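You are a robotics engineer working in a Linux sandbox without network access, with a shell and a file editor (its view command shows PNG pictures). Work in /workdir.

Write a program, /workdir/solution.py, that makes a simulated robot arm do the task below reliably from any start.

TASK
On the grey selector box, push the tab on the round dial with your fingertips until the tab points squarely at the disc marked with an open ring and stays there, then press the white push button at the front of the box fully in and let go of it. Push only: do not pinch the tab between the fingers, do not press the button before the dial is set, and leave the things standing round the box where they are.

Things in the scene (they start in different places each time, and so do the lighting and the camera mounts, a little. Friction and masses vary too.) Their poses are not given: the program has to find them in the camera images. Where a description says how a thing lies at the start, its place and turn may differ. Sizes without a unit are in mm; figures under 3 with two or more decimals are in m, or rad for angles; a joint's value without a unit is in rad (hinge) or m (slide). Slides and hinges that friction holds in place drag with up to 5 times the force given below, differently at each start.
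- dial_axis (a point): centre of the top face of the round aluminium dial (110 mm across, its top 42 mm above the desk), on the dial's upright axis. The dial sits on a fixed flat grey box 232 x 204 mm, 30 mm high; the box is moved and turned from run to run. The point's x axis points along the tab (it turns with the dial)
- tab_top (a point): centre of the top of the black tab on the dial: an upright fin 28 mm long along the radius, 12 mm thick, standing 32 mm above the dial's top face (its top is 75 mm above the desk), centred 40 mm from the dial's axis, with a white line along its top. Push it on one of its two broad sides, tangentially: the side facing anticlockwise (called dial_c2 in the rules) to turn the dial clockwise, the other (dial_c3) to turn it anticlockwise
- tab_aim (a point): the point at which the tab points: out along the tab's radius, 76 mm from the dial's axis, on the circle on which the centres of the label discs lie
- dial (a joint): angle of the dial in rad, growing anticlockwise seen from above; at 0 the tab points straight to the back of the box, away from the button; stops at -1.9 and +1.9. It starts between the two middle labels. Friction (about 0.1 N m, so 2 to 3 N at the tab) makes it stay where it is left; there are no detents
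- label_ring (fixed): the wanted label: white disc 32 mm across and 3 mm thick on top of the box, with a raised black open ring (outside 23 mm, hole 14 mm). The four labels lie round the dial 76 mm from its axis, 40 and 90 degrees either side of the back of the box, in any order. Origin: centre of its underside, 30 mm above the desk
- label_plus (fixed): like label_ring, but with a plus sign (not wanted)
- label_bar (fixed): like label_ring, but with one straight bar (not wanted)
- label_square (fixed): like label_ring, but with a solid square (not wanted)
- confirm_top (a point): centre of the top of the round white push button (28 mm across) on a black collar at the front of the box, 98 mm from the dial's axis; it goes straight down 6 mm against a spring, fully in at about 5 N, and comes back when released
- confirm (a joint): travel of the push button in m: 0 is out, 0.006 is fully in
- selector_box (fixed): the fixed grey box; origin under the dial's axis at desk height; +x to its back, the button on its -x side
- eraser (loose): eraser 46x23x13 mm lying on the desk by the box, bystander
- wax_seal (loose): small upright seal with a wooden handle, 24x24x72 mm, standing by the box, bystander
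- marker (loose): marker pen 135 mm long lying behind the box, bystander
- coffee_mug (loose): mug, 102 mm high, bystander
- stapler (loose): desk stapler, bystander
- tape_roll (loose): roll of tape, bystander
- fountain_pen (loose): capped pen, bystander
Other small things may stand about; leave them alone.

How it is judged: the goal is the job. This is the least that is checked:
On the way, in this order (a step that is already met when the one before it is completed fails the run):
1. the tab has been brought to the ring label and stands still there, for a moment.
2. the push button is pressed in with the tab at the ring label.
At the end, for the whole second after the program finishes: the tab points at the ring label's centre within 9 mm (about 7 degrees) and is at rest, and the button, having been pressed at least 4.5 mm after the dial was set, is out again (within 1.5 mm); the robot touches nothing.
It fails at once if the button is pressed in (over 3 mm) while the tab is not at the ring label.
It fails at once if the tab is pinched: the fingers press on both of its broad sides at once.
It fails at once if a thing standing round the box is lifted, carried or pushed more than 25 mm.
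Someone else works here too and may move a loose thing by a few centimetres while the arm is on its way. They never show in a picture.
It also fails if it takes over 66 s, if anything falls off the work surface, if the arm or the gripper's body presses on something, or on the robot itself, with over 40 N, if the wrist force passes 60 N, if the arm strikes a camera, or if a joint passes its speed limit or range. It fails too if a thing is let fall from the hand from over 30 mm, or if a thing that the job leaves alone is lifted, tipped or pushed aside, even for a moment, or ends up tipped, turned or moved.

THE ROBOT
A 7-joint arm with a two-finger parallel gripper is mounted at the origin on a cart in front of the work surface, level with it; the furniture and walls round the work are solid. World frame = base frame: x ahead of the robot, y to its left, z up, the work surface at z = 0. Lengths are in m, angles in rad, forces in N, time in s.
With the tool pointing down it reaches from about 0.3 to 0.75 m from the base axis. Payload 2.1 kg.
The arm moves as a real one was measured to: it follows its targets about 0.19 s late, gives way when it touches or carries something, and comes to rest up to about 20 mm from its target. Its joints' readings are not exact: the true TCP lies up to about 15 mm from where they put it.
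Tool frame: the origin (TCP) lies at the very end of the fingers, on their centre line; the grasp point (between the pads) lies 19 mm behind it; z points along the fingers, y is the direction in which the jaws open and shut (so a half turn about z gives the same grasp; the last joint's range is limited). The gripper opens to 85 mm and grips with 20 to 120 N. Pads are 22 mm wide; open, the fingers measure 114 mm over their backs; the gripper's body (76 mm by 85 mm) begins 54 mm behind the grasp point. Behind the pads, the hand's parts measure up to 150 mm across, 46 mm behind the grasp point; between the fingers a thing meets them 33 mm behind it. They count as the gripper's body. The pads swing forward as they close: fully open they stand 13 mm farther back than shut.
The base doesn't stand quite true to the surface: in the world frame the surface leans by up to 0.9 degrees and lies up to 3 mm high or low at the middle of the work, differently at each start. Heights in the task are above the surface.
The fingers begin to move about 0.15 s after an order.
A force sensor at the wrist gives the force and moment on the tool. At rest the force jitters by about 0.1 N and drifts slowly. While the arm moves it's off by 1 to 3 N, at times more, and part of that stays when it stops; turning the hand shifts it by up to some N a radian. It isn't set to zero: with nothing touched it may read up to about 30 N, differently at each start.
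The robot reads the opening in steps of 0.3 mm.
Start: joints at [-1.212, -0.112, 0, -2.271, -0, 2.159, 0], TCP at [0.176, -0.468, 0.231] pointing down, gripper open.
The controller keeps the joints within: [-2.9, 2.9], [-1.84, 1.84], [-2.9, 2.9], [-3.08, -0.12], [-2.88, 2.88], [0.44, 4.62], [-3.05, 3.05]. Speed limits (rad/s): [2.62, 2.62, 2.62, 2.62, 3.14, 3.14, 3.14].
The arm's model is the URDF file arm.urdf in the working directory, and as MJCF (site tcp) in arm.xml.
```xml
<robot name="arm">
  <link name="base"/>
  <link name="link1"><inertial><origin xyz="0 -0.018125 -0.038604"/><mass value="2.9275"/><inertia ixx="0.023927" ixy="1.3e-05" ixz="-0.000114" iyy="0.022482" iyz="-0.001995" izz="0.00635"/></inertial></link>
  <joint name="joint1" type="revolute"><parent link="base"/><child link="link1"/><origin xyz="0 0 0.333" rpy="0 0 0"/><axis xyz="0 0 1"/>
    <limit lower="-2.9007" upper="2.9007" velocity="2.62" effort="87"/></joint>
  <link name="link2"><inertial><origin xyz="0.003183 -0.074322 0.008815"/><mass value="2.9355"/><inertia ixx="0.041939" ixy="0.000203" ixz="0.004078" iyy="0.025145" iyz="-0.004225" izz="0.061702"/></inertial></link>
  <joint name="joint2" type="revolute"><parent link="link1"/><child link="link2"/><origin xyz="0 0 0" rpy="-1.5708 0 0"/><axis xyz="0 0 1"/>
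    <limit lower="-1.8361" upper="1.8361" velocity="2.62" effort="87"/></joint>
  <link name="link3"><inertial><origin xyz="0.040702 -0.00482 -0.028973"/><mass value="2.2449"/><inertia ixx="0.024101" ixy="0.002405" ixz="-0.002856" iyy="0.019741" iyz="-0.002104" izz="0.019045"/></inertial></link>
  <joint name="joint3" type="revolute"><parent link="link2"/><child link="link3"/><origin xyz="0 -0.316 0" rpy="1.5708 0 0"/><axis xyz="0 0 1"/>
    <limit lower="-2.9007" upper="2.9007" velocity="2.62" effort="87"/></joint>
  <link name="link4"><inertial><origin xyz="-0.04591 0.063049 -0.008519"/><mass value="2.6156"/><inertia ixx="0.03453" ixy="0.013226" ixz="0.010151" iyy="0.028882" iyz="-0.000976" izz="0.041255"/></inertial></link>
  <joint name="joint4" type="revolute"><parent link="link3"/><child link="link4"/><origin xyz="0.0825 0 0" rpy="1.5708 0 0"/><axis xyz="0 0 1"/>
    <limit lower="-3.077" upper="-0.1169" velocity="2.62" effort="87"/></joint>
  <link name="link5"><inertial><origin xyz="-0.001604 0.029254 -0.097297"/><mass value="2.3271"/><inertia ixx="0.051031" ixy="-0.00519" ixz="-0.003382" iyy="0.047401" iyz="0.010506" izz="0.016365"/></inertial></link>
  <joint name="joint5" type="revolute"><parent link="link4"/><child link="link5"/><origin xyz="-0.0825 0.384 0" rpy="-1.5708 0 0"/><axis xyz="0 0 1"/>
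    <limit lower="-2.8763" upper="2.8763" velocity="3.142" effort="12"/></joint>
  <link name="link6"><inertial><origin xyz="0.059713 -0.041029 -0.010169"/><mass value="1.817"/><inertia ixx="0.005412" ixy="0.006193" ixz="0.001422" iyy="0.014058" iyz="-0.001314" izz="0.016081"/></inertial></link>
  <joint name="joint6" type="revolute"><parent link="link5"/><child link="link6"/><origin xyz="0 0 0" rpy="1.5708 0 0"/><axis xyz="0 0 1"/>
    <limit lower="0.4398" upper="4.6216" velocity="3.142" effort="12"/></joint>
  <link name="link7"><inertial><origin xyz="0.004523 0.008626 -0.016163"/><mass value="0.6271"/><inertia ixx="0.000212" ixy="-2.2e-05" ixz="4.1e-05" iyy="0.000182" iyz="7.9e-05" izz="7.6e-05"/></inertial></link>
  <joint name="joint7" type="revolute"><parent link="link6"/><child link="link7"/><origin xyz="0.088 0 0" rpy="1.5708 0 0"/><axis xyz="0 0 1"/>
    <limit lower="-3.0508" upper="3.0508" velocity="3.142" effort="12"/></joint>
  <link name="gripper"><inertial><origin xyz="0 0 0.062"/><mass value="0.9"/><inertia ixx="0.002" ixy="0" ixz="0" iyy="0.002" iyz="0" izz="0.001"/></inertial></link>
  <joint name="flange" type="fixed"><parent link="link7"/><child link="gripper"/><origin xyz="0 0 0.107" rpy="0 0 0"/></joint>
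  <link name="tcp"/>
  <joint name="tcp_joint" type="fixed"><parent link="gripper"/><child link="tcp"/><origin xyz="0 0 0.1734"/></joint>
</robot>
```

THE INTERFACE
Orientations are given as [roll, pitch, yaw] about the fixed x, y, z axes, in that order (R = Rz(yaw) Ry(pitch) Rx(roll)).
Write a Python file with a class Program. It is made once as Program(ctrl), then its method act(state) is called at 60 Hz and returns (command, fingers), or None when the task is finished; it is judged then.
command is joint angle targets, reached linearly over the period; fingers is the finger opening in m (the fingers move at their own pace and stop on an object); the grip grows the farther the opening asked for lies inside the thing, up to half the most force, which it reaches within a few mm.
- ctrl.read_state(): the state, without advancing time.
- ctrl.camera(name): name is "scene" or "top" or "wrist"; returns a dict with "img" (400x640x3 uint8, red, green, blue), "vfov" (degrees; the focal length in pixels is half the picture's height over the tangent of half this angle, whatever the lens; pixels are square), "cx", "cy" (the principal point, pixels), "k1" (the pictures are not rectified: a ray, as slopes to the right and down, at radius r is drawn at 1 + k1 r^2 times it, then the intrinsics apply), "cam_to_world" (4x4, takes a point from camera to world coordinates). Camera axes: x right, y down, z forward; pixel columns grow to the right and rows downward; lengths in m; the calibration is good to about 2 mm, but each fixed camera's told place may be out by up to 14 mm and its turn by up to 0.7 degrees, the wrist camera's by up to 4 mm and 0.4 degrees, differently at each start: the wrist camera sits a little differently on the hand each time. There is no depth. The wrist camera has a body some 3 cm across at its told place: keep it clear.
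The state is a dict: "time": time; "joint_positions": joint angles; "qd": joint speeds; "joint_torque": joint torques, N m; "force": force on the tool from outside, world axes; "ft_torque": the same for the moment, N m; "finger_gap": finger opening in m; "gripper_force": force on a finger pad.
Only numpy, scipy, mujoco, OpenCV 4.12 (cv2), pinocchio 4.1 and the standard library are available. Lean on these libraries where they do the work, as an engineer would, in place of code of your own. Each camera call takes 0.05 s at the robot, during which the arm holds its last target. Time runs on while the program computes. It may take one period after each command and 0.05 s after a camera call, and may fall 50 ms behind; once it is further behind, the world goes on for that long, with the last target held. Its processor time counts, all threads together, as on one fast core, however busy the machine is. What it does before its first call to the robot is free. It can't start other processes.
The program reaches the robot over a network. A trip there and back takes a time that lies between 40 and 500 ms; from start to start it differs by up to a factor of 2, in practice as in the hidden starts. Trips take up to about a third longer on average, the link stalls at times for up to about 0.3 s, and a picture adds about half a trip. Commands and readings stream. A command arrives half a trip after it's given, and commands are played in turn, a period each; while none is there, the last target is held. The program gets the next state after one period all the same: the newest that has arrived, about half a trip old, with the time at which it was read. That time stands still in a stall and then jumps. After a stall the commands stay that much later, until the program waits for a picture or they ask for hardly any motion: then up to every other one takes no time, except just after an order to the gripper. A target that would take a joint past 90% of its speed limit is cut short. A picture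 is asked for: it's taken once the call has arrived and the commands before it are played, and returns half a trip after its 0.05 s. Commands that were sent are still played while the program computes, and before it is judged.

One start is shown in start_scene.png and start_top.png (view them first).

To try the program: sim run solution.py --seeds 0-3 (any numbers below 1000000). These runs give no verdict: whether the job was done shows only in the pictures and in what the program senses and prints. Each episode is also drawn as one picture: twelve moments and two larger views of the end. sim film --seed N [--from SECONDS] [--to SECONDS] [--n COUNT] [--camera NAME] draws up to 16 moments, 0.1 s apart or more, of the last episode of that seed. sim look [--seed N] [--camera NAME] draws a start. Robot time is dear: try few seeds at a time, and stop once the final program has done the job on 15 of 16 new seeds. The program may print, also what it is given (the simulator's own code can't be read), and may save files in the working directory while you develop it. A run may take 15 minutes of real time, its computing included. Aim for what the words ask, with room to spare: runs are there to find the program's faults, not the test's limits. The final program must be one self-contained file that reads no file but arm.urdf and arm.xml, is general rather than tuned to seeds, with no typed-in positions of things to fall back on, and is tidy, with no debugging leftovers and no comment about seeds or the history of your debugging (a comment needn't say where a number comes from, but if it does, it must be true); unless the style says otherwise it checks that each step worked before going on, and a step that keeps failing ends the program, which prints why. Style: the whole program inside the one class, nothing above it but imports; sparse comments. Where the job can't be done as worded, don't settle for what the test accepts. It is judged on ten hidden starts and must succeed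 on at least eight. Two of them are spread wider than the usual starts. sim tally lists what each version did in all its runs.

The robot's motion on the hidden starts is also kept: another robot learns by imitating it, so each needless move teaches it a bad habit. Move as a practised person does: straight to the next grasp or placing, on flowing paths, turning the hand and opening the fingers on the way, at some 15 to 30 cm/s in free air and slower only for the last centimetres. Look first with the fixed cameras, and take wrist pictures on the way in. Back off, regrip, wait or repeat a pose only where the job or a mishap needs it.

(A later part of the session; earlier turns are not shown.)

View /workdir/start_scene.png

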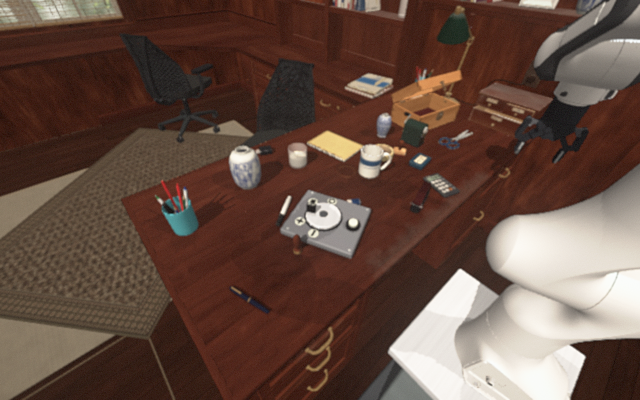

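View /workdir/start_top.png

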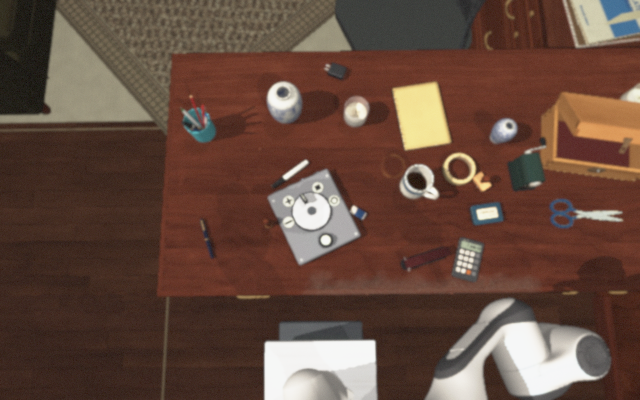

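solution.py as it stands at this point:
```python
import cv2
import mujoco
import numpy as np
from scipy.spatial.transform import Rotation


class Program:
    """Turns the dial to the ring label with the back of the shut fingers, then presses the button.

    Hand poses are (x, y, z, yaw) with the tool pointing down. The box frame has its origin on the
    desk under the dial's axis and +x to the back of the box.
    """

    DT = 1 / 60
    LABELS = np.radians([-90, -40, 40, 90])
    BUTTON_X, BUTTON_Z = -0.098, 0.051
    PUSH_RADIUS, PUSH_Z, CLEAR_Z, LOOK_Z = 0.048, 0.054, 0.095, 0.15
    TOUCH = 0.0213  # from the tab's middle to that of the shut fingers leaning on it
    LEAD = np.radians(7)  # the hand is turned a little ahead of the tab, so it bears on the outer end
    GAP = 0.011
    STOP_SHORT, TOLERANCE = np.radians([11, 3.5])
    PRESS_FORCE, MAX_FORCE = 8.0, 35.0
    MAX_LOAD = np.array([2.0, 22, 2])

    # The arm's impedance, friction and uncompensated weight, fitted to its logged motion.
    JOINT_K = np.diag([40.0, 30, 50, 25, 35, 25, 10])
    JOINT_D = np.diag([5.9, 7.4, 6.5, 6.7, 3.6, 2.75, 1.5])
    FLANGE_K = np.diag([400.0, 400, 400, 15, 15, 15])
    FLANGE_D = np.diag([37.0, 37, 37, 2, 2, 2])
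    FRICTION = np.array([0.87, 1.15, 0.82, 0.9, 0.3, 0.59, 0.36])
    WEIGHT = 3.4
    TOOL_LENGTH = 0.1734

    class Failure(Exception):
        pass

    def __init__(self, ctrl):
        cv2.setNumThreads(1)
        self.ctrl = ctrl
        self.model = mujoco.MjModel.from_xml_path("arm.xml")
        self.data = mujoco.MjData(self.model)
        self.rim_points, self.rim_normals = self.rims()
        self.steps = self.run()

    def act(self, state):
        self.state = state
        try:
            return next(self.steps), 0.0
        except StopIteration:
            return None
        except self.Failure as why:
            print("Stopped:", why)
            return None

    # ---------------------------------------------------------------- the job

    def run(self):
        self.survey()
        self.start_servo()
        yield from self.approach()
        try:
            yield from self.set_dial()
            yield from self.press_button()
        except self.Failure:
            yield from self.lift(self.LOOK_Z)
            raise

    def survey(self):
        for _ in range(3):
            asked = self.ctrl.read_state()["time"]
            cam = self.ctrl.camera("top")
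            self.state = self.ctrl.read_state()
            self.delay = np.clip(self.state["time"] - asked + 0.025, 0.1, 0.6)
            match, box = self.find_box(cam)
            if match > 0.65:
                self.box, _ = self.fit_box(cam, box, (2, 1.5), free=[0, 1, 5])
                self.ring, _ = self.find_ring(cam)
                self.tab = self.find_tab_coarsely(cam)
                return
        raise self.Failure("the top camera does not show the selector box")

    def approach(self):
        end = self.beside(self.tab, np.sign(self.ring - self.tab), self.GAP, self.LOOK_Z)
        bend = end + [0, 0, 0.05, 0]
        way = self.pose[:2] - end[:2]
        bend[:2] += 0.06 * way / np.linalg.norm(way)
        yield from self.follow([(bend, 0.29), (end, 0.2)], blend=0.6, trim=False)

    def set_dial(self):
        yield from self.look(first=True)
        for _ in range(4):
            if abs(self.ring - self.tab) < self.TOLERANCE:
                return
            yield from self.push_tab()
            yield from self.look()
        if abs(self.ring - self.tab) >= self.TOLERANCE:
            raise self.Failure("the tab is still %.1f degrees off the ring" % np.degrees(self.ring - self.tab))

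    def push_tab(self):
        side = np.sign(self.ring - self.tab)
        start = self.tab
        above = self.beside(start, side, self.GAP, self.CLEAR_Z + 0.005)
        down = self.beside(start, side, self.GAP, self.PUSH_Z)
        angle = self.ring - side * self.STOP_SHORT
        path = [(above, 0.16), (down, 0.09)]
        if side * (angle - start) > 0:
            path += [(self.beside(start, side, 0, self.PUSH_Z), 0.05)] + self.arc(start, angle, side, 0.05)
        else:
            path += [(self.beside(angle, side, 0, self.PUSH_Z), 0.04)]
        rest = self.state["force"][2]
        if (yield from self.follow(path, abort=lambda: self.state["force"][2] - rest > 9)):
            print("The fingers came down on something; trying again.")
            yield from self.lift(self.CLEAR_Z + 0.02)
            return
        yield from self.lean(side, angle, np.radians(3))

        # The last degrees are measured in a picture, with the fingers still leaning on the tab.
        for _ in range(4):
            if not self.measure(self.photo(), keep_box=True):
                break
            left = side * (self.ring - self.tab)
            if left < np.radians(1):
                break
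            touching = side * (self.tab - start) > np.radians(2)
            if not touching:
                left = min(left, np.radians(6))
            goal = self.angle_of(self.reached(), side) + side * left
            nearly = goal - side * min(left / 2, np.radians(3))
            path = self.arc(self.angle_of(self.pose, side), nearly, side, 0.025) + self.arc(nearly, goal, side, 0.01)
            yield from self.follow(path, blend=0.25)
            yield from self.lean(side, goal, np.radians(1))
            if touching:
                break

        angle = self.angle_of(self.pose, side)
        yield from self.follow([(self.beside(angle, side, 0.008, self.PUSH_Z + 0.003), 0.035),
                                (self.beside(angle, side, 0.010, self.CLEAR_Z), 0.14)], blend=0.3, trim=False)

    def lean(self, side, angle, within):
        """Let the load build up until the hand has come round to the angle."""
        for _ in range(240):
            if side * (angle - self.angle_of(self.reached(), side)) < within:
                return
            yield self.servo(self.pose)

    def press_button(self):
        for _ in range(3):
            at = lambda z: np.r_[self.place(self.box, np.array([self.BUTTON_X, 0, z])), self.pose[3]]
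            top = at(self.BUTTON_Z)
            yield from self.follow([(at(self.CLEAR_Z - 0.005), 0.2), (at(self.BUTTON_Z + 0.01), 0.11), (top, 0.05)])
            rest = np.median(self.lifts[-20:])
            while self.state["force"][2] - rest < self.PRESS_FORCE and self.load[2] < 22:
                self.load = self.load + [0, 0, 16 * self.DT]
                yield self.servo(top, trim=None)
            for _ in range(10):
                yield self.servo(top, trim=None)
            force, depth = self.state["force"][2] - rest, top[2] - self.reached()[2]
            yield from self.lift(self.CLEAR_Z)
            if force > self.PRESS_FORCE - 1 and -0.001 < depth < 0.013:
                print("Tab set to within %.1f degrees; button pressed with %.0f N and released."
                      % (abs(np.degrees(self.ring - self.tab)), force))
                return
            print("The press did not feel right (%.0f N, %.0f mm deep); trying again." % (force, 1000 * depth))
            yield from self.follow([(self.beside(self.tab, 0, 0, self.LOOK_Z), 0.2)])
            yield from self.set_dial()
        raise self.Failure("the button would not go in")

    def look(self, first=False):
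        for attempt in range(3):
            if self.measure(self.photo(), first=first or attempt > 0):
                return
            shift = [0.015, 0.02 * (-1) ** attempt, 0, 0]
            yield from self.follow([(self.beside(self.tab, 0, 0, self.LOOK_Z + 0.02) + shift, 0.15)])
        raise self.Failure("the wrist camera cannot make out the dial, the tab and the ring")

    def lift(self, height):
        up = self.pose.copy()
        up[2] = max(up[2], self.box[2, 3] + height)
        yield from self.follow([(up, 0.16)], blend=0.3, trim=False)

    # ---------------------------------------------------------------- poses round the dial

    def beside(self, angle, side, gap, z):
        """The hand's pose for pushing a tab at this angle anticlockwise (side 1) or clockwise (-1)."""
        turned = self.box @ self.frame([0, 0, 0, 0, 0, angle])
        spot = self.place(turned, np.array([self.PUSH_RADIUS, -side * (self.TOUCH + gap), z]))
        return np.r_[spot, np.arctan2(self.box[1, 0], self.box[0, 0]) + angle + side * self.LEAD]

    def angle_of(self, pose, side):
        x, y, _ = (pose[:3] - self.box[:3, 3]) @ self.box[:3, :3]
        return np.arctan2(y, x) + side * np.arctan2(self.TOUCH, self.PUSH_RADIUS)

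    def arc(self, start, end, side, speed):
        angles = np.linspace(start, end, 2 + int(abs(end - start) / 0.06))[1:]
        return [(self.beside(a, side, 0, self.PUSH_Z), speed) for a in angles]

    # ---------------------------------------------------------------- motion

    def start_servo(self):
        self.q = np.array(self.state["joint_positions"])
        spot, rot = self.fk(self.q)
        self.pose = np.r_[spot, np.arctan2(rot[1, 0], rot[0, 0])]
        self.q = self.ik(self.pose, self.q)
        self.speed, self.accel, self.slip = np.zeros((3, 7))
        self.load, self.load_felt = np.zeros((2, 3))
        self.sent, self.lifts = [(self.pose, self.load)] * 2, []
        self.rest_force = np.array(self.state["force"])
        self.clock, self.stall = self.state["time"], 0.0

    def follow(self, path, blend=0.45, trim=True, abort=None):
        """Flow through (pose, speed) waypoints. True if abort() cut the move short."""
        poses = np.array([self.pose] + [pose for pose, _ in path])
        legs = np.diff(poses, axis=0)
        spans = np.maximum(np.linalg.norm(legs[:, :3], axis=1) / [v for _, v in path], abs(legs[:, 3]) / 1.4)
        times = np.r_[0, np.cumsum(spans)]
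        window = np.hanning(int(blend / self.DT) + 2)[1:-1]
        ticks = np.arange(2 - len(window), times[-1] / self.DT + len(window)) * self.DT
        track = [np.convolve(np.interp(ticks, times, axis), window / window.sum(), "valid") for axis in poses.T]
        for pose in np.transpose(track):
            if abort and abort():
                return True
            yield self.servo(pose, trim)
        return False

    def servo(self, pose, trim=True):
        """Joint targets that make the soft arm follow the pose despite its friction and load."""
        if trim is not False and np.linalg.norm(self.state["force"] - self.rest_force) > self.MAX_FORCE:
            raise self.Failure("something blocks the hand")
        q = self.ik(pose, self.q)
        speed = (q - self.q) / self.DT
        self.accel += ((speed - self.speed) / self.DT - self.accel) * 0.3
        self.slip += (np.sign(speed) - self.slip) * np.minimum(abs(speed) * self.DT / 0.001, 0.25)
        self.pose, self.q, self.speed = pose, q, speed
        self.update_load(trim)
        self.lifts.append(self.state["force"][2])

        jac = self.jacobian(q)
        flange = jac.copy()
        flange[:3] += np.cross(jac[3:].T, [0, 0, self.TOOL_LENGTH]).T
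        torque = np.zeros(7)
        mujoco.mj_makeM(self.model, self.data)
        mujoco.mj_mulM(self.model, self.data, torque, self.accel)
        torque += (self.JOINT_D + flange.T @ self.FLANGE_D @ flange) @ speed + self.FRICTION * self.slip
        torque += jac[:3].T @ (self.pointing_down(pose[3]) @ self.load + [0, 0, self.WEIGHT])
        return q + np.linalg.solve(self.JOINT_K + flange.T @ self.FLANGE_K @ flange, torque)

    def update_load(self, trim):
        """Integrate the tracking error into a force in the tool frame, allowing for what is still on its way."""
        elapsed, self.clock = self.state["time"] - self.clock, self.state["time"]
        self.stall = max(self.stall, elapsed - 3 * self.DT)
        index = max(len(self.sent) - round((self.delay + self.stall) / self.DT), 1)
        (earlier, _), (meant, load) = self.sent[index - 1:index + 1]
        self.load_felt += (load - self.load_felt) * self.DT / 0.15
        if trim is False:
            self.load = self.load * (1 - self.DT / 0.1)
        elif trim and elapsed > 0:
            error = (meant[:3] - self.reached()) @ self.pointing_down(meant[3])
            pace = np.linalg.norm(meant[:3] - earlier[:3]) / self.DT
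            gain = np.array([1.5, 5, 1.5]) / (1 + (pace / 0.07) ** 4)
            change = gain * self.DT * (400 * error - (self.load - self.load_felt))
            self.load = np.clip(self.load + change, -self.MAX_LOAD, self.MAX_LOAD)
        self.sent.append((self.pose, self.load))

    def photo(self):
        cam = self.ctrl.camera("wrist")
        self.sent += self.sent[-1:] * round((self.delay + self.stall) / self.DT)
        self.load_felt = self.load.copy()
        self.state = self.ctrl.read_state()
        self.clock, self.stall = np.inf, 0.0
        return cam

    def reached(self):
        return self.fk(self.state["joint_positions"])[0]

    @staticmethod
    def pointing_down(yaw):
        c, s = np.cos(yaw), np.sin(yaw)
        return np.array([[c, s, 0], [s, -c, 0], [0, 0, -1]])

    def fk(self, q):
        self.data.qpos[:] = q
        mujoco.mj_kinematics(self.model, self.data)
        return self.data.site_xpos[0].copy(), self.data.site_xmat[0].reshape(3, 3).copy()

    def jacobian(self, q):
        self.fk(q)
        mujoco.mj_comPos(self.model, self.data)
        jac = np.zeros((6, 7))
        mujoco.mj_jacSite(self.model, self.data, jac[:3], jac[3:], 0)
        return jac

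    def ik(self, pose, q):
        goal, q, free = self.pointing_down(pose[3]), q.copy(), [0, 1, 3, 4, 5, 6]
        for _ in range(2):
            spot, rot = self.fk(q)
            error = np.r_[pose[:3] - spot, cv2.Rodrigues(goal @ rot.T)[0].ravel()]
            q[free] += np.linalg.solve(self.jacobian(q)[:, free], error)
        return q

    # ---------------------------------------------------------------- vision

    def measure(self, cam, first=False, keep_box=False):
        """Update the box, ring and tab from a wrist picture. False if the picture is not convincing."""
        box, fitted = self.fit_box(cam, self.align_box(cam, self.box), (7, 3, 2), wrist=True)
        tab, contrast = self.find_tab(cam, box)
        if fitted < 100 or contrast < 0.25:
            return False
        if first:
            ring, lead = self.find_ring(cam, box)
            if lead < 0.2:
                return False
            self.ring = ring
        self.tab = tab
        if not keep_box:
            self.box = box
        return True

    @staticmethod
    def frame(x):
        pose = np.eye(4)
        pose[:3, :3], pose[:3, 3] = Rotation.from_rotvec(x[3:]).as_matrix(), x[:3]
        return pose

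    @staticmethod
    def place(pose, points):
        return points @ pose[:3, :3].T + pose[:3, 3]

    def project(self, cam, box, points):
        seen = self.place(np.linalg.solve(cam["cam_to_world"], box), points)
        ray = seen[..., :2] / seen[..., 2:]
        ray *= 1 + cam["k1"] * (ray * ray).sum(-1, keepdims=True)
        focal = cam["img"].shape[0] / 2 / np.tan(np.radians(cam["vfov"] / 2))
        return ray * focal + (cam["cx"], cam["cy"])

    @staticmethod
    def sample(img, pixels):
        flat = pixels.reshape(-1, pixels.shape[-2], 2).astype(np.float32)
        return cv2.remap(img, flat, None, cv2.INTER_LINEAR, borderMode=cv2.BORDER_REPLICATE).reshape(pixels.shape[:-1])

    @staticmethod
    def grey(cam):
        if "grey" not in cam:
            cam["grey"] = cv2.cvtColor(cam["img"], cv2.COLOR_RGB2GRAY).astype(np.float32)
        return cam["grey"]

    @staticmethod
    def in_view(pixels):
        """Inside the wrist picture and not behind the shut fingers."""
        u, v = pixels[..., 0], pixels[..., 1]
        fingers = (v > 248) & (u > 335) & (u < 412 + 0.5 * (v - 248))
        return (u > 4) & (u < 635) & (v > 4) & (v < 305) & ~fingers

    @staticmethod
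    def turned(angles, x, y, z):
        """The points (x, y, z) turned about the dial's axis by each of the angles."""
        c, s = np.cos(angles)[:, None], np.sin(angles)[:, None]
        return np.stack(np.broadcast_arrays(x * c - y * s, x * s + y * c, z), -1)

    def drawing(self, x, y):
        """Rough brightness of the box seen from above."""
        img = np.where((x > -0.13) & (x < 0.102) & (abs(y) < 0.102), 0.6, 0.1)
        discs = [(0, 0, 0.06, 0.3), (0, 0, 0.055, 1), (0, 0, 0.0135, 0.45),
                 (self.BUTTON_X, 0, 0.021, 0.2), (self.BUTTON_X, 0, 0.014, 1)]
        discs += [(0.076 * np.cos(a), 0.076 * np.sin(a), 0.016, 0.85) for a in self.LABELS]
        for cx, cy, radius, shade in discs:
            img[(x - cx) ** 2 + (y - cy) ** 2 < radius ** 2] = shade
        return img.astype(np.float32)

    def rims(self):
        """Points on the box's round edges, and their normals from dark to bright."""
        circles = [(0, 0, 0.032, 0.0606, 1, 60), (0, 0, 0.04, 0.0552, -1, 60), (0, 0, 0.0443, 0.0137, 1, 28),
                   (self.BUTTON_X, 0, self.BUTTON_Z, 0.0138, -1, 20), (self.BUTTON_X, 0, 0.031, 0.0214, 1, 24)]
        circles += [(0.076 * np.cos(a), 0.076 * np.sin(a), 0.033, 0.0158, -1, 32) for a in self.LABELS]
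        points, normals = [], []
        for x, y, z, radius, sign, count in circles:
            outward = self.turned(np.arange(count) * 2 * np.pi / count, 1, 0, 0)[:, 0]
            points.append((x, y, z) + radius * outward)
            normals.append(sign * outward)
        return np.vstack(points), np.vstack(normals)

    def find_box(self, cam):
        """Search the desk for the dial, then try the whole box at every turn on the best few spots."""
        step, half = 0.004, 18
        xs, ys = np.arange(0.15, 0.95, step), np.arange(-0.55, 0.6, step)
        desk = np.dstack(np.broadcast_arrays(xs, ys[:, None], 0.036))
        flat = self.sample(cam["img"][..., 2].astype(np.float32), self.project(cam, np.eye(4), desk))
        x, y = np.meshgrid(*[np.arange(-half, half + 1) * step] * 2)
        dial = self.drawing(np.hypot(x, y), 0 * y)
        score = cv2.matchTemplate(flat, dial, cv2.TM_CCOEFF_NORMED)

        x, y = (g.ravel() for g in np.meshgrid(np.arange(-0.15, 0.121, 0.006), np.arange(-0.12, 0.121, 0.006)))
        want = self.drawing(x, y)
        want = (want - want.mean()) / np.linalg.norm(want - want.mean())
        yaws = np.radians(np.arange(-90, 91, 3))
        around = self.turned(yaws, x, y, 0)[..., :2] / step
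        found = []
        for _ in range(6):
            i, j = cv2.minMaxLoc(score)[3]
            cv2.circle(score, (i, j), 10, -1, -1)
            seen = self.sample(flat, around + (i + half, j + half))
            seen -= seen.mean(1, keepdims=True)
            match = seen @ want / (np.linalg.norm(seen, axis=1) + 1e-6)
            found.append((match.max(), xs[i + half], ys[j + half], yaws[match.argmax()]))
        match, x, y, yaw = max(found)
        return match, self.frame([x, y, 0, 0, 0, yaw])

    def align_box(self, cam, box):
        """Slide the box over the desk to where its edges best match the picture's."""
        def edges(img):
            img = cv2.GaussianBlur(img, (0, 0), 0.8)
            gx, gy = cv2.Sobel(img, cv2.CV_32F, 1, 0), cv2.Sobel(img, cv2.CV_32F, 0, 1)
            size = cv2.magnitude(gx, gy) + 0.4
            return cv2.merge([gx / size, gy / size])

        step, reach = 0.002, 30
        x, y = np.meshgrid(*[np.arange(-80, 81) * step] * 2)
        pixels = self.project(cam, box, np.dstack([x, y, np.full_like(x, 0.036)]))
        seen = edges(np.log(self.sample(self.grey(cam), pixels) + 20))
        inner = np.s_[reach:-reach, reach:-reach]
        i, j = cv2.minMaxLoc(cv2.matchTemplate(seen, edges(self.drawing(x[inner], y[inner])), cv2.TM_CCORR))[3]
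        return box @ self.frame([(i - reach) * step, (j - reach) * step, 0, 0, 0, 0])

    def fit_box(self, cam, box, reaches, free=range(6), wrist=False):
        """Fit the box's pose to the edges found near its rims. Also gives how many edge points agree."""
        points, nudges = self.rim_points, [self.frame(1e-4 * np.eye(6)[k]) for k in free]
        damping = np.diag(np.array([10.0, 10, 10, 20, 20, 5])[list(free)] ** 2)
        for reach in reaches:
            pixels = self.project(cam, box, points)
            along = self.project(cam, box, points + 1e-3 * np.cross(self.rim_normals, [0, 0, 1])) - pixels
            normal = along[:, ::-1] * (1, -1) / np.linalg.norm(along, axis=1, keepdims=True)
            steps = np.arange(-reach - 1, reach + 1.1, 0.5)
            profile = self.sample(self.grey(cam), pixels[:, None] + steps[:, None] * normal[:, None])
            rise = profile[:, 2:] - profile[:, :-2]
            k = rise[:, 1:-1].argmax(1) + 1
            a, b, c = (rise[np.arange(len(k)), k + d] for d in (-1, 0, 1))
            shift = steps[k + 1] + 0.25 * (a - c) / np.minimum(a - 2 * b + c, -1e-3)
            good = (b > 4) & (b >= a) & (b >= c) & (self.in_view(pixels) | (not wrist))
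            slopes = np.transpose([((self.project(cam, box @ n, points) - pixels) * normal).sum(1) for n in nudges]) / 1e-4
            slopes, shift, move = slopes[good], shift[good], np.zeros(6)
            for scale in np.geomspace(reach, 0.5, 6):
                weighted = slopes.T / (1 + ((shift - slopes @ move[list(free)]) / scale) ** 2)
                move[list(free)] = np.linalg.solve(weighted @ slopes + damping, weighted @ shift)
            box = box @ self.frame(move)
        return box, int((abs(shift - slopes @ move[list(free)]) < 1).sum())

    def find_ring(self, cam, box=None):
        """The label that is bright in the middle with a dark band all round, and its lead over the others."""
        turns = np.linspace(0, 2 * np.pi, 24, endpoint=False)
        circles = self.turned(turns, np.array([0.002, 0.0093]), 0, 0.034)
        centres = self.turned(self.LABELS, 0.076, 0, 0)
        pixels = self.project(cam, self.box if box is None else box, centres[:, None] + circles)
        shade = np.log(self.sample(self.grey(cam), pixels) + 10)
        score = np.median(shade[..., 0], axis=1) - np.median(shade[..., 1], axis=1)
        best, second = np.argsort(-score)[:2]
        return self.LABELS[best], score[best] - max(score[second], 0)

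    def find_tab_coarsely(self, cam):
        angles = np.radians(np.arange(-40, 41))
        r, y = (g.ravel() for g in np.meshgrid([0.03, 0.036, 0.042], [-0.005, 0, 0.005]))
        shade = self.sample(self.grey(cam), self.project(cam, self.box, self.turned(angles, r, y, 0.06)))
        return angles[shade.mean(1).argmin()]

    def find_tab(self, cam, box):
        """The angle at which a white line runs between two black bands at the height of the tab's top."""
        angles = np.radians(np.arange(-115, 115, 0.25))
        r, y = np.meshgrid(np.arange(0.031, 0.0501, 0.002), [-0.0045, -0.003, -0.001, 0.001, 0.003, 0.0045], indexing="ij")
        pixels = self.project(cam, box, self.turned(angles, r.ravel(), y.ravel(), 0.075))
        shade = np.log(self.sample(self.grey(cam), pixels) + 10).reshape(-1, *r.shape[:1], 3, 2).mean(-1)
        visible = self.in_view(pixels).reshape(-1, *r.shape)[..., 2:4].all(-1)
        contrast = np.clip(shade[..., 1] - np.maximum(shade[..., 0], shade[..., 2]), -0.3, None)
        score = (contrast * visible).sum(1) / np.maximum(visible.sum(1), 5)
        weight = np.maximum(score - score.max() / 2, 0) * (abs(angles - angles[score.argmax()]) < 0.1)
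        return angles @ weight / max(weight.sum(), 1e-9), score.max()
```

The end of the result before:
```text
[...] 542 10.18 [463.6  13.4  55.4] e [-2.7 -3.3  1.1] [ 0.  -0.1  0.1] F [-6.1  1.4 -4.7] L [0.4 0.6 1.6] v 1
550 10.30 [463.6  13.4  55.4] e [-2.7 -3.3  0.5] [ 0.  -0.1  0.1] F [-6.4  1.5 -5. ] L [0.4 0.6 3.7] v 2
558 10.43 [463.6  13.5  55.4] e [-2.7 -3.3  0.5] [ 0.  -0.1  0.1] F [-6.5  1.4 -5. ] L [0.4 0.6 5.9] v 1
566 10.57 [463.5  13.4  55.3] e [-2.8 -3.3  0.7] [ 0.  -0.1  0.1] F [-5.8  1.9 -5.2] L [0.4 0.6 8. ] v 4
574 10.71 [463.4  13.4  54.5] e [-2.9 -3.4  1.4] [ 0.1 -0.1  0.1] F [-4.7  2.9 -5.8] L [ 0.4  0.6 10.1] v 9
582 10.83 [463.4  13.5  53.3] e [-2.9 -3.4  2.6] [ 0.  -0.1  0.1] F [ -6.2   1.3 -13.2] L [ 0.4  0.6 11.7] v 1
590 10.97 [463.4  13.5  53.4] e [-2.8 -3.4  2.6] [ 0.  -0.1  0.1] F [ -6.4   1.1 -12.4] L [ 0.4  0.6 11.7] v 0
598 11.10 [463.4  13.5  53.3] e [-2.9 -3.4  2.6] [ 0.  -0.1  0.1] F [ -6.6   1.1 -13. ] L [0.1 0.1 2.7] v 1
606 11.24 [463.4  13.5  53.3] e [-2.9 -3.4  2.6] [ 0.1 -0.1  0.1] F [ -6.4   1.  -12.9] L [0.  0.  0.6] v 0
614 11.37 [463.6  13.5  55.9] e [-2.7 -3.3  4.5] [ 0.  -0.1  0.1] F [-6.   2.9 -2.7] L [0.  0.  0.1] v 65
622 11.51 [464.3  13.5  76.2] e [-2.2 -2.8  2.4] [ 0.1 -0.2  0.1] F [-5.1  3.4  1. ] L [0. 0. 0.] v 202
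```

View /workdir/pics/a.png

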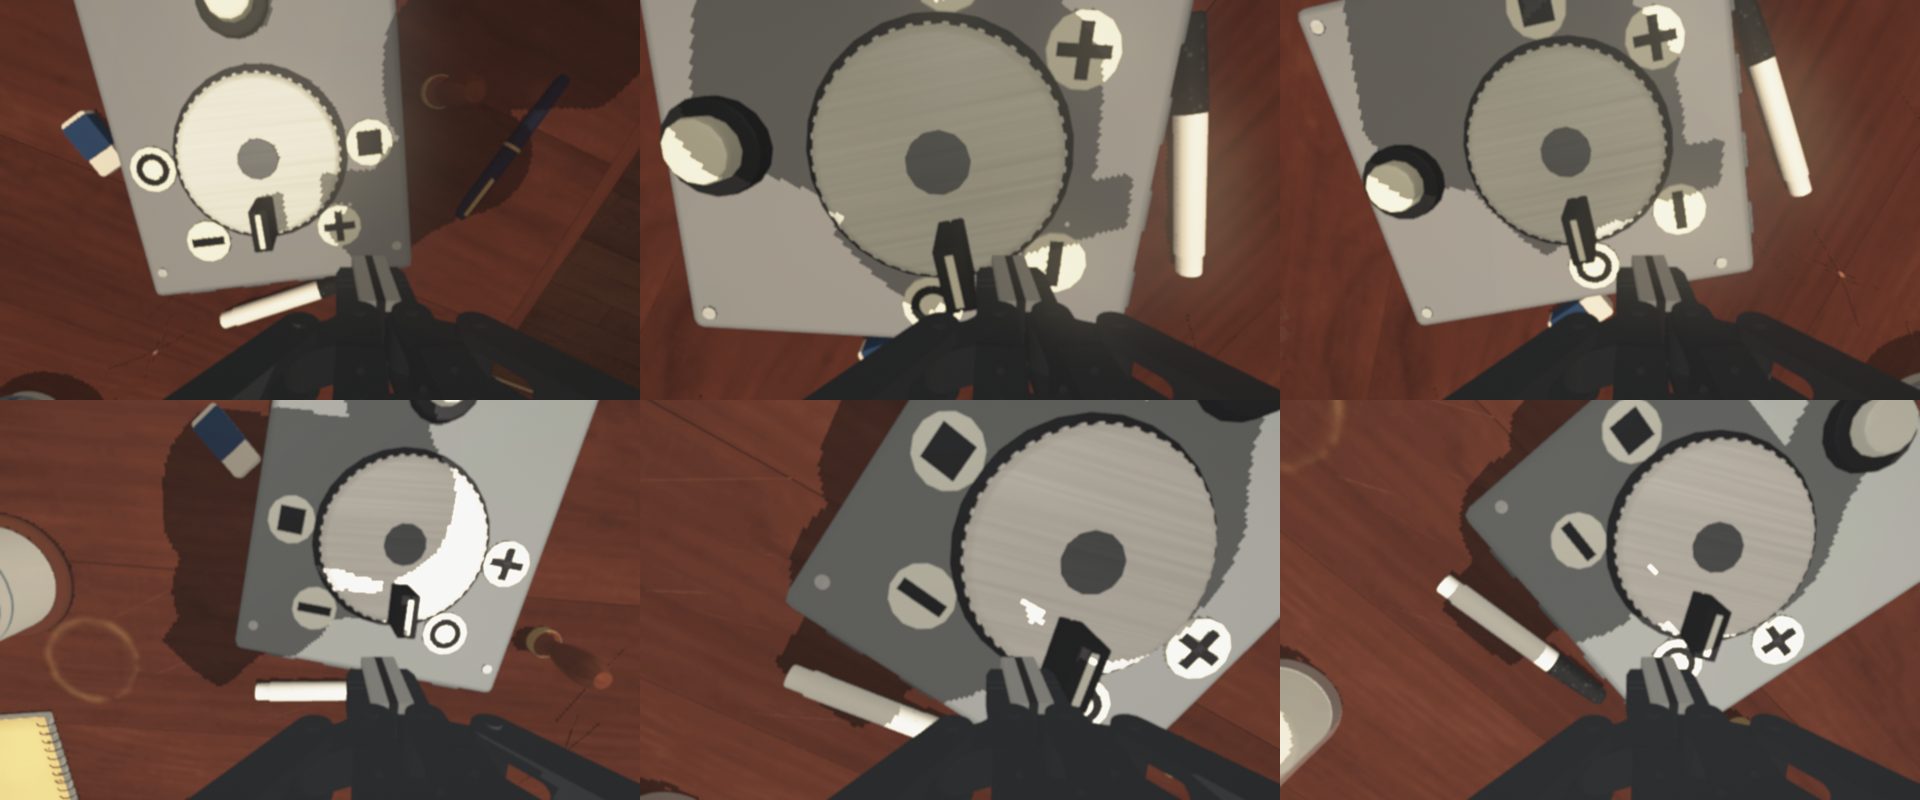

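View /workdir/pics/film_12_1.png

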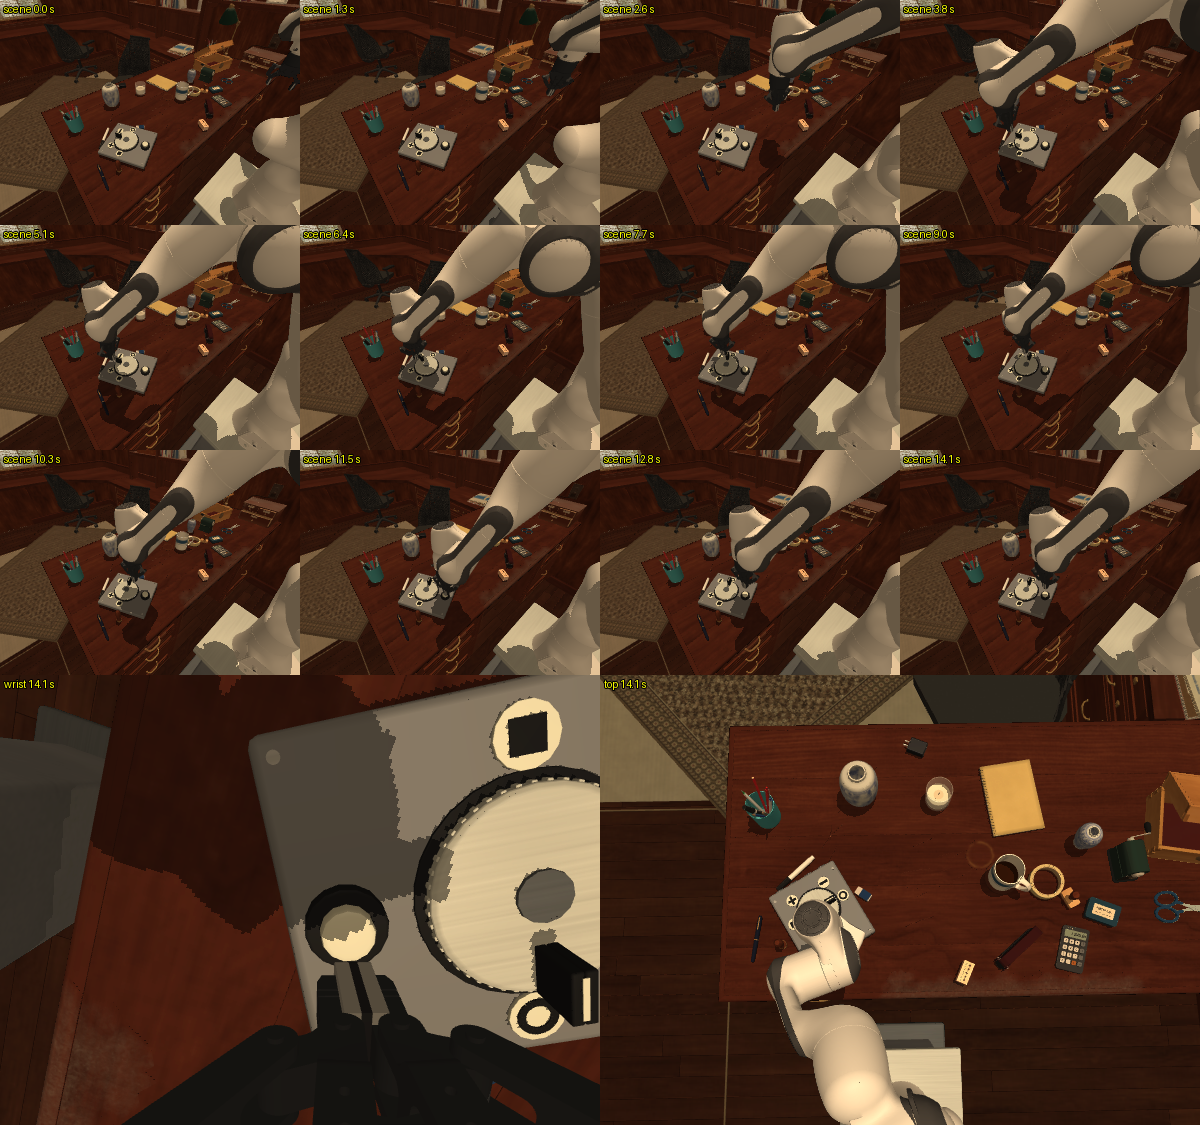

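```bash
cd /workdir; python3 - <<'E'
s=open('solution.py').read()
a=s.index("    def push_tab(self):");b=s.index("    def look(self")
s=s[:a]+'''    def push_tab(self):
        side, start = np.sign(self.ring - self.tab), self.tab
        sweep = max(abs(self.ring - start) - self.STOP_SHORT, -np.radians(3))
        angle = start + side * sweep
        path = [(self.beside(start, side, self.GAP, self.CLEAR_Z + 0.005), 0.16),
                (self.beside(start, side, self.GAP, self.PUSH_Z), 0.09)]
        if sweep > 0:
            path.append((self.beside(start, side, 0, self.PUSH_Z), 0.05))
        rest = self.state["force"][2]
        if (yield from self.follow(path + self.arc(start, angle, side, 0.05),
                                   until=lambda: self.state["force"][2] - rest > 9)):
            print("The fingers came down on something; lifting off.")
            yield from self.lift(self.LOOK_Z)
            return
        yield from self.lean(side, angle, np.radians(4))
        yield from self.finish_push(side, start)

        angle = self.angle_of(self.pose, side)
        yield from self.follow([(self.beside(angle, side, 0.008, self.PUSH_Z + 0.003), 0.04),
                                (self.beside(angle, side, 0.010, self.CLEAR_Z), 0.14)], blend=0.3, loaded=False)

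    def finish_push(self, side, start):
        """Measure the last degrees in a picture, the fingers still leaning on the tab, and push them."""
        for _ in range(5):
            if not self.measure(self.photo(), keep_box=True):
                return
            left = side * (self.ring - self.tab) - self.OVERRUN
            if left < np.radians(0.5):
                return
            goal = self.angle_of(self.reached(), side) + side * left
            nearly = goal - side * min(left / 2, np.radians(3))
            path = self.arc(self.angle_of(self.pose, side), nearly, side, 0.025) + self.arc(nearly, goal, side, 0.01)
            yield from self.follow(path, blend=0.25)
            yield from self.lean(side, goal, np.radians(1.2))
            if side * (self.tab - start) > np.radians(2):  # the fingers were already on the tab in that picture
                return

    def lean(self, side, angle, within):
        """Let the load build up until the hand has come round to the angle, for four seconds at most."""
        for _ in range(240):
            if side * (angle - self.angle_of(self.reached(), side)) < within:
                return
            yield self.servo(self.pose)

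    def press_button(self):
        for _ in range(3):
            top = np.r_[self.place(self.box, np.array([self.BUTTON_X, 0, self.BUTTON_Z])), self.pose[3]]
            up = np.array([0, 0, 1, 0])
            path = [(top + 0.042 * up, 0.2), (top + 0.014 * up, 0.11), (top - 0.04 * up, 0.04)]
            free = [self.state["force"][2]]

            def force():
                if self.reached()[2] > top[2] + 0.01:
                    free.append(self.state["force"][2])
                return self.state["force"][2] - np.median(free[-20:])

            yield from self.follow(path, until=lambda: force() > self.PRESS_FORCE)
            for _ in range(8):
                yield self.servo(self.pose)
            pressed, depth = force(), top[2] - self.reached()[2]
            yield from self.lift(self.CLEAR_Z)
            if pressed > self.PRESS_FORCE - 1 and -0.003 < depth < 0.014:
                print("Tab set to within %.1f degrees; button pressed with %.0f N and let go."
                      % (abs(np.degrees(self.ring - self.tab)), pressed))
                return
            print("The press felt wrong (%.0f N, %.0f mm deep); looking again." % (pressed, 1000 * depth))
            yield from self.follow([(self.beside(self.tab, 0, 0, self.LOOK_Z), 0.2)])
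            yield from self.set_dial()
        raise self.Failure("the button would not go in")

'''+s[b:]
s=s.replace("trim=False","loaded=False").replace("trim=True","loaded=True").replace("abort=None","until=None").replace("if abort and abort()","if until and until()").replace("if abort() cut","if until() cut")
s=s.replace("self.servo(pose, trim)","self.servo(pose, loaded)").replace("if trim is not False and","if loaded and").replace("update_load(trim)","update_load(loaded)").replace("update_load(self, trim)","update_load(self, loaded)").replace("if trim is False:","if not loaded:").replace("elif trim and elapsed","elif elapsed")
s=s.replace('''        self.lifts.append(self.state["force"][2])
''','').replace("self.sent, self.lifts = [(self.pose, self.load)] * 2, []","self.sent = [(self.pose, self.load)] * 2")
s=s.replace("STOP_SHORT, TOLERANCE = np.radians([11, 3.5])","STOP_SHORT, OVERRUN, TOLERANCE = np.radians([10, 0.3, 3.5])")
s=s.replace("GAP = 0.011","GAP = 0.013").replace("-0.098, 0.051","-0.098, 0.052")
s=s.replace('''        return np.r_[spot, np.arctan2(self.box[1, 0], self.box[0, 0]) + angle + side * self.LEAD]
''','''        yaw = np.arctan2(self.box[1, 0], self.box[0, 0]) + angle + side * self.LEAD
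        bearing = np.arctan2(spot[1], spot[0])
        return np.r_[spot, np.clip(yaw, bearing - self.WRIST_RANGE, bearing + self.WRIST_RANGE)]
''').replace("    TOOL_LENGTH = 0.1734\n","    TOOL_LENGTH = 0.1734\n    WRIST_RANGE = 2.85\n")
s=s.replace('''        self.state = self.ctrl.read_state()
        self.clock, self.stall = np.inf, 0.0
''','''        asked, self.state = self.state["time"], self.ctrl.read_state()
        self.delay = np.clip(self.state["time"] - asked - 0.03, 0.1, self.delay)
        self.clock, self.stall = np.inf, 0.0  # the wait for a picture is no stall of the link
''')
open('solution.py','w').write(s)
E
grep -n trim solution.py; OMP_NUM_THREADS=1 python3 dev/off.py | grep -v '^Tab set'
rm data/r_*; cat solution.py dev/wrap.py > dev/dbg.py; sim run dev/dbg.py --seeds 2-7
```

```text
0 fr 0.11 half 8 T 12.9 err -0.2 press 7.1 peak 13.8 ['4.4s:-27.4', '7.2s:-9.4', '9.3s:-0.2']
1 fr 0.48 half 5 T 13.5 err 0.7 press 7.1 peak 19.5 ['4.2s:-97.5', '8.0s:-10.7', '10.0s:0.7']
2 fr 0.14 half 7 T 12.8 err -0.7 press 7.2 peak 14.2 ['4.0s:-86.0', '7.4s:-6.4', '9.4s:-0.7']
3 fr 0.33 half 5 T 12.6 err 1.2 press 7.0 peak 12.9 ['3.8s:23.7', '6.7s:9.5', '9.1s:1.2']
4 fr 0.13 half 5 T 12.6 err 1.3 press 7.3 peak 15.4 ['4.4s:44.3', '7.0s:7.8', '8.8s:1.3']
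5 fr 0.21 half 5 T 12.3 err -0.2 press 6.8 peak 19.2 ['4.4s:22.1', '7.1s:8.5', '8.9s:-0.2']
6 fr 0.25 half 6 T 13.5 err 1.0 press 7.0 peak 12.9 ['4.2s:109.5', '8.0s:12.2', '10.0s:1.0']
7 fr 0.19 half 8 T 13.9 err -2.5 press 7.1 peak 14.0 ['4.9s:32.0', '8.1s:15.3', '10.2s:-2.5']
8 fr 0.42 half 5 T 13.4 err 0.8 press 6.8 peak 16.2 ['4.6s:104.8', '8.2s:9.0', '10.1s:0.8']
9 fr 0.41 half 8 T 13.5 err -1.6 press 7.1 peak 24.4 ['4.3s:-81.3', '7.8s:-14.7', '10.0s:-1.6']
10 fr 0.16 half 3 T 12.7 err -1.9 press 6.8 peak 10.4 ['4.0s:90.5', '7.4s:13.1', '9.4s:-1.9']
11 fr 0.11 half 8 T 12.4 err 0.8 press 7.5 peak 17.0 ['4.3s:25.9', '6.8s:8.4', '8.8s:0.8']
12 fr 0.17 half 4 T 12.6 err -1.9 press 6.8 peak 10.6 ['4.2s:34.0', '7.3s:12.9', '9.1s:-1.9']
13 fr 0.20 half 8 T 14.5 err 2.8 press 7.1 peak 13.5 ['5.0s:-107.0', '8.8s:-6.2', '10.9s:2.8']
14 fr 0.44 half 6 T 13.3 err -1.3 press 7.0 peak 23.0 ['4.2s:95.7', '7.7s:13.8', '9.8s:-1.3']
15 fr 0.12 half 3 T 12.5 err 1.4 press 6.8 peak 10.2 ['4.0s:-87.1', '7.2s:-12.6', '9.2s:1.4']
16 fr 0.24 half 3 T 11.9 err -2.4 press 6.8 peak 10.7 ['4.0s:44.9', '6.6s:18.8', '8.7s:-2.4']
17 fr 0.25 half 5 T 12.7 err -1.3 press 7.1 peak 13.3 ['3.9s:28.6', '7.1s:12.6', '9.0s:-1.3']
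18 fr 0.13 half 6 T 12.2 err 0.2 press 7.0 peak 12.5 ['4.2s:-21.2', '6.8s:-11.5', '8.7s:0.2']
19 fr 0.12 half 7 T 13.8 err -3.2 press 7.0 peak 17.8 ['4.7s:82.4', '8.0s:13.6', '10.3s:-3.2']
20 fr 0.31 half 3 T 11.8 err -2.3 press 6.8 peak 10.6 ['3.9s:36.4', '6.6s:11.5', '8.3s:-2.3']
21 fr 0.14 half 8 T 13.7 err 1.5 press 7.6 peak 17.7 ['4.5s:-34.8', '7.5s:-13.6', '9.7s:1.5']
22 fr 0.36 half 8 T 22.4 err -1.3 press 7.7 peak 18.5 ['4.2s:88.4', '7.8s:13.1', '10.2s:-4.4', '12.2s:-4.4', '17.3s:-1.6', '19.1s:-1.3']
23 fr 0.15 half 8 T 13.6 err 1.2 press 8.0 peak 20.5 ['4.4s:-33.8', '7.3s:-14.5', '9.5s:1.2']
[13.38, 1.42, 3.12] [22.4  3.2  6. ]
seed 2: ran (12.4 s)
  peaks (forces smoothed over 0.04 s; joint_speed as a share of its limit): {'wrist_N': 14.75, 'joint_speed': 0.34}
  printed:
    top match 0.92 delay 0.21
    t 3.6 ok 1 n 258 contrast 1.40 ring -40 (-40) tab 19.5 (6.0) err 59.5 load [0. 0. 0.] dbox [ 4.1 -8.3  4.2]
    t 6.2 ok 1 n 211 contrast 1.61 ring -40 (-40) tab -22.9 (19.5) err 17.1 load [ 1.8  6.2 -0.2] dbox [-2.6 -2.7 -1. ]
    t 8.2 ok 1 n 244 contrast 1.59 ring -40 (-40) tab -39.3 (-22.9) err 0.7 load [ 0.  0. -0.] dbox [-2.2 -4.1 -1.1]
    Tab set to within 0.7 degrees; button pressed with 12 N and let go.
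    data/r_618_-05.pkl
seed 3: ran (12.73 s)
  peaks (forces smoothed over 0.04 s; joint_speed as a share of its limit): {'wrist_N': 14.84, 'joint_speed': 0.36}
  printed:
    top match 0.84 delay 0.23
    t 3.5 ok 1 n 242 contrast 0.97 ring 40 (40) tab -9.6 (-10.0) err -49.6 load [0. 0. 0.] dbox [14.3  4.9  4.7]
    t 6.2 ok 1 n 185 contrast 1.23 ring 40 (40) tab 20.3 (-9.6) err -19.7 load [ 0.8 -4.8 -0. ] dbox [-3.7  3.7  0.5]
    t 8.4 ok 1 n 213 contrast 1.14 ring 40 (40) tab 41.4 (20.3) err 1.4 load [ 0. -0. -0.] dbox [-3.1  2.9  0.4]
    Tab set to within 1.4 degrees; button pressed with 11 N and let go.
    data/r_626_-09.pkl
seed 4: ran (13.12 s)
  peaks (forces smoothed over 0.04 s; joint_speed as a share of its limit): {'wrist_N': 17.09, 'joint_speed': 0.31}
  printed:
    top match 0.92 delay 0.29
    t 3.6 ok 1 n 259 contrast 1.02 ring -40 (-40) tab 7.9 (8.0) err 47.9 load [0. 0. 0.] dbox [24.6 -9.7  5.1]
    t 6.8 ok 1 n 210 contrast 1.18 ring -40 (-40) tab -24.6 (7.9) err 15.4 load [ 1.3  6.3 -0.8] dbox [-1.9  0.6 -1.2]
    t 8.8 ok 1 n 252 contrast 1.05 ring -40 (-40) tab -42.3 (-24.6) err -2.3 load [ 0.  0. -0.] dbox [-1.1 -0.6 -1.2]
    Tab set to within 2.3 degrees; button pressed with 12 N and let go.
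    data/r_570_-13.pkl
seed 5: ran (13.4 s)
  peaks (forces smoothed over 0.04 s; joint_speed as a share of its limit): {'wrist_N': 17.03, 'joint_speed': 0.35}
  printed:
    top match 0.88 delay 0.28
    t 4.0 ok 1 n 258 contrast 1.19 ring 90 (90) tab 18.0 (18.0) err -72.0 load [0. 0. 0.] dbox [13.1  1.5  4.6]
    t 7.1 ok 1 n 158 contrast 1.39 ring 90 (90) tab 75.2 (18.0) err -14.8 load [ 2.  -8.9  0.1] dbox [-4.1  0.3 -0. ]
    t 9.2 ok 1 n 205 contrast 1.37 ring 90 (90) tab 91.6 (75.2) err 1.6 load [ 0. -0.  0.] dbox [-2.3 -0.6  0.2]
    Tab set to within 1.6 degrees; button pressed with 12 N and let go.
    data/r_562_178.pkl
seed 6: ran (13.37 s)
  peaks (forces smoothed over 0.04 s; joint_speed as a share of its limit): {'wrist_N': 17.48, 'joint_speed': 0.31}
  printed:
    top match 0.91 delay 0.25
    t 3.8 ok 1 n 266 contrast 1.36 ring -40 (-40) tab -15.1 (-16.0) err 24.9 load [0. 0. 0.] dbox [15.3  2.1 10.5]
    t 7.0 ok 1 n 217 contrast 1.49 ring -40 (-40) tab -23.5 (-15.1) err 16.5 load [ 1.8  7.7 -0.9] dbox [-1.8  0.3 -0.8]
    t 9.0 ok 1 n 241 contrast 1.45 ring -40 (-40) tab -40.3 (-23.5) err -0.3 load [ 0.  0. -0.] dbox [-0.7 -0.8 -0.8]
    Tab set to within 0.3 degrees; button pressed with 13 N and let go.
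    data/r_522_098.pkl
seed 7: ran (13.46 s)
  peaks (forces smoothed over 0.04 s; joint_speed as a share of its limit): {'wrist_N': 15.0, 'joint_speed': 0.32}
  printed:
    top match 0.90 delay 0.23
    t 4.0 ok 1 n 260 contrast 1.10 ring -90 (-90) tab 4.9 (4.0) err 94.9 load [0. 0. 0.] dbox [11.6 -4.1  9.4]
    t 7.3 ok 1 n 183 contrast 1.34 ring -90 (-90) tab -76.7 (4.9) err 13.3 load [ 0.5  3.2 -0.9] dbox [-3.7 -1.2 -0.6]
    t 9.3 ok 1 n 229 contrast 1.31 ring -90 (-90) tab -90.4 (-76.7) err -0.4 load [-0.  0. -0.] dbox [-2.9 -2.1 -0.7]
    Tab set to within 0.4 degrees; button pressed with 11 N and let go.
    data/r_606_130.pkl
seed 2 drawn, picture: /workdir/pics/film_18_2.png
seed 3 drawn, picture: /workdir/pics/film_18_3.png
seed 4 drawn, picture: /workdir/pics/film_18_4.png
seed 5 drawn, picture: /workdir/pics/film_18_5.png
seed 6 drawn, picture: /workdir/pics/film_18_6.png
seed 7 drawn, picture: /workdir/pics/film_18_7.png
6 run
```

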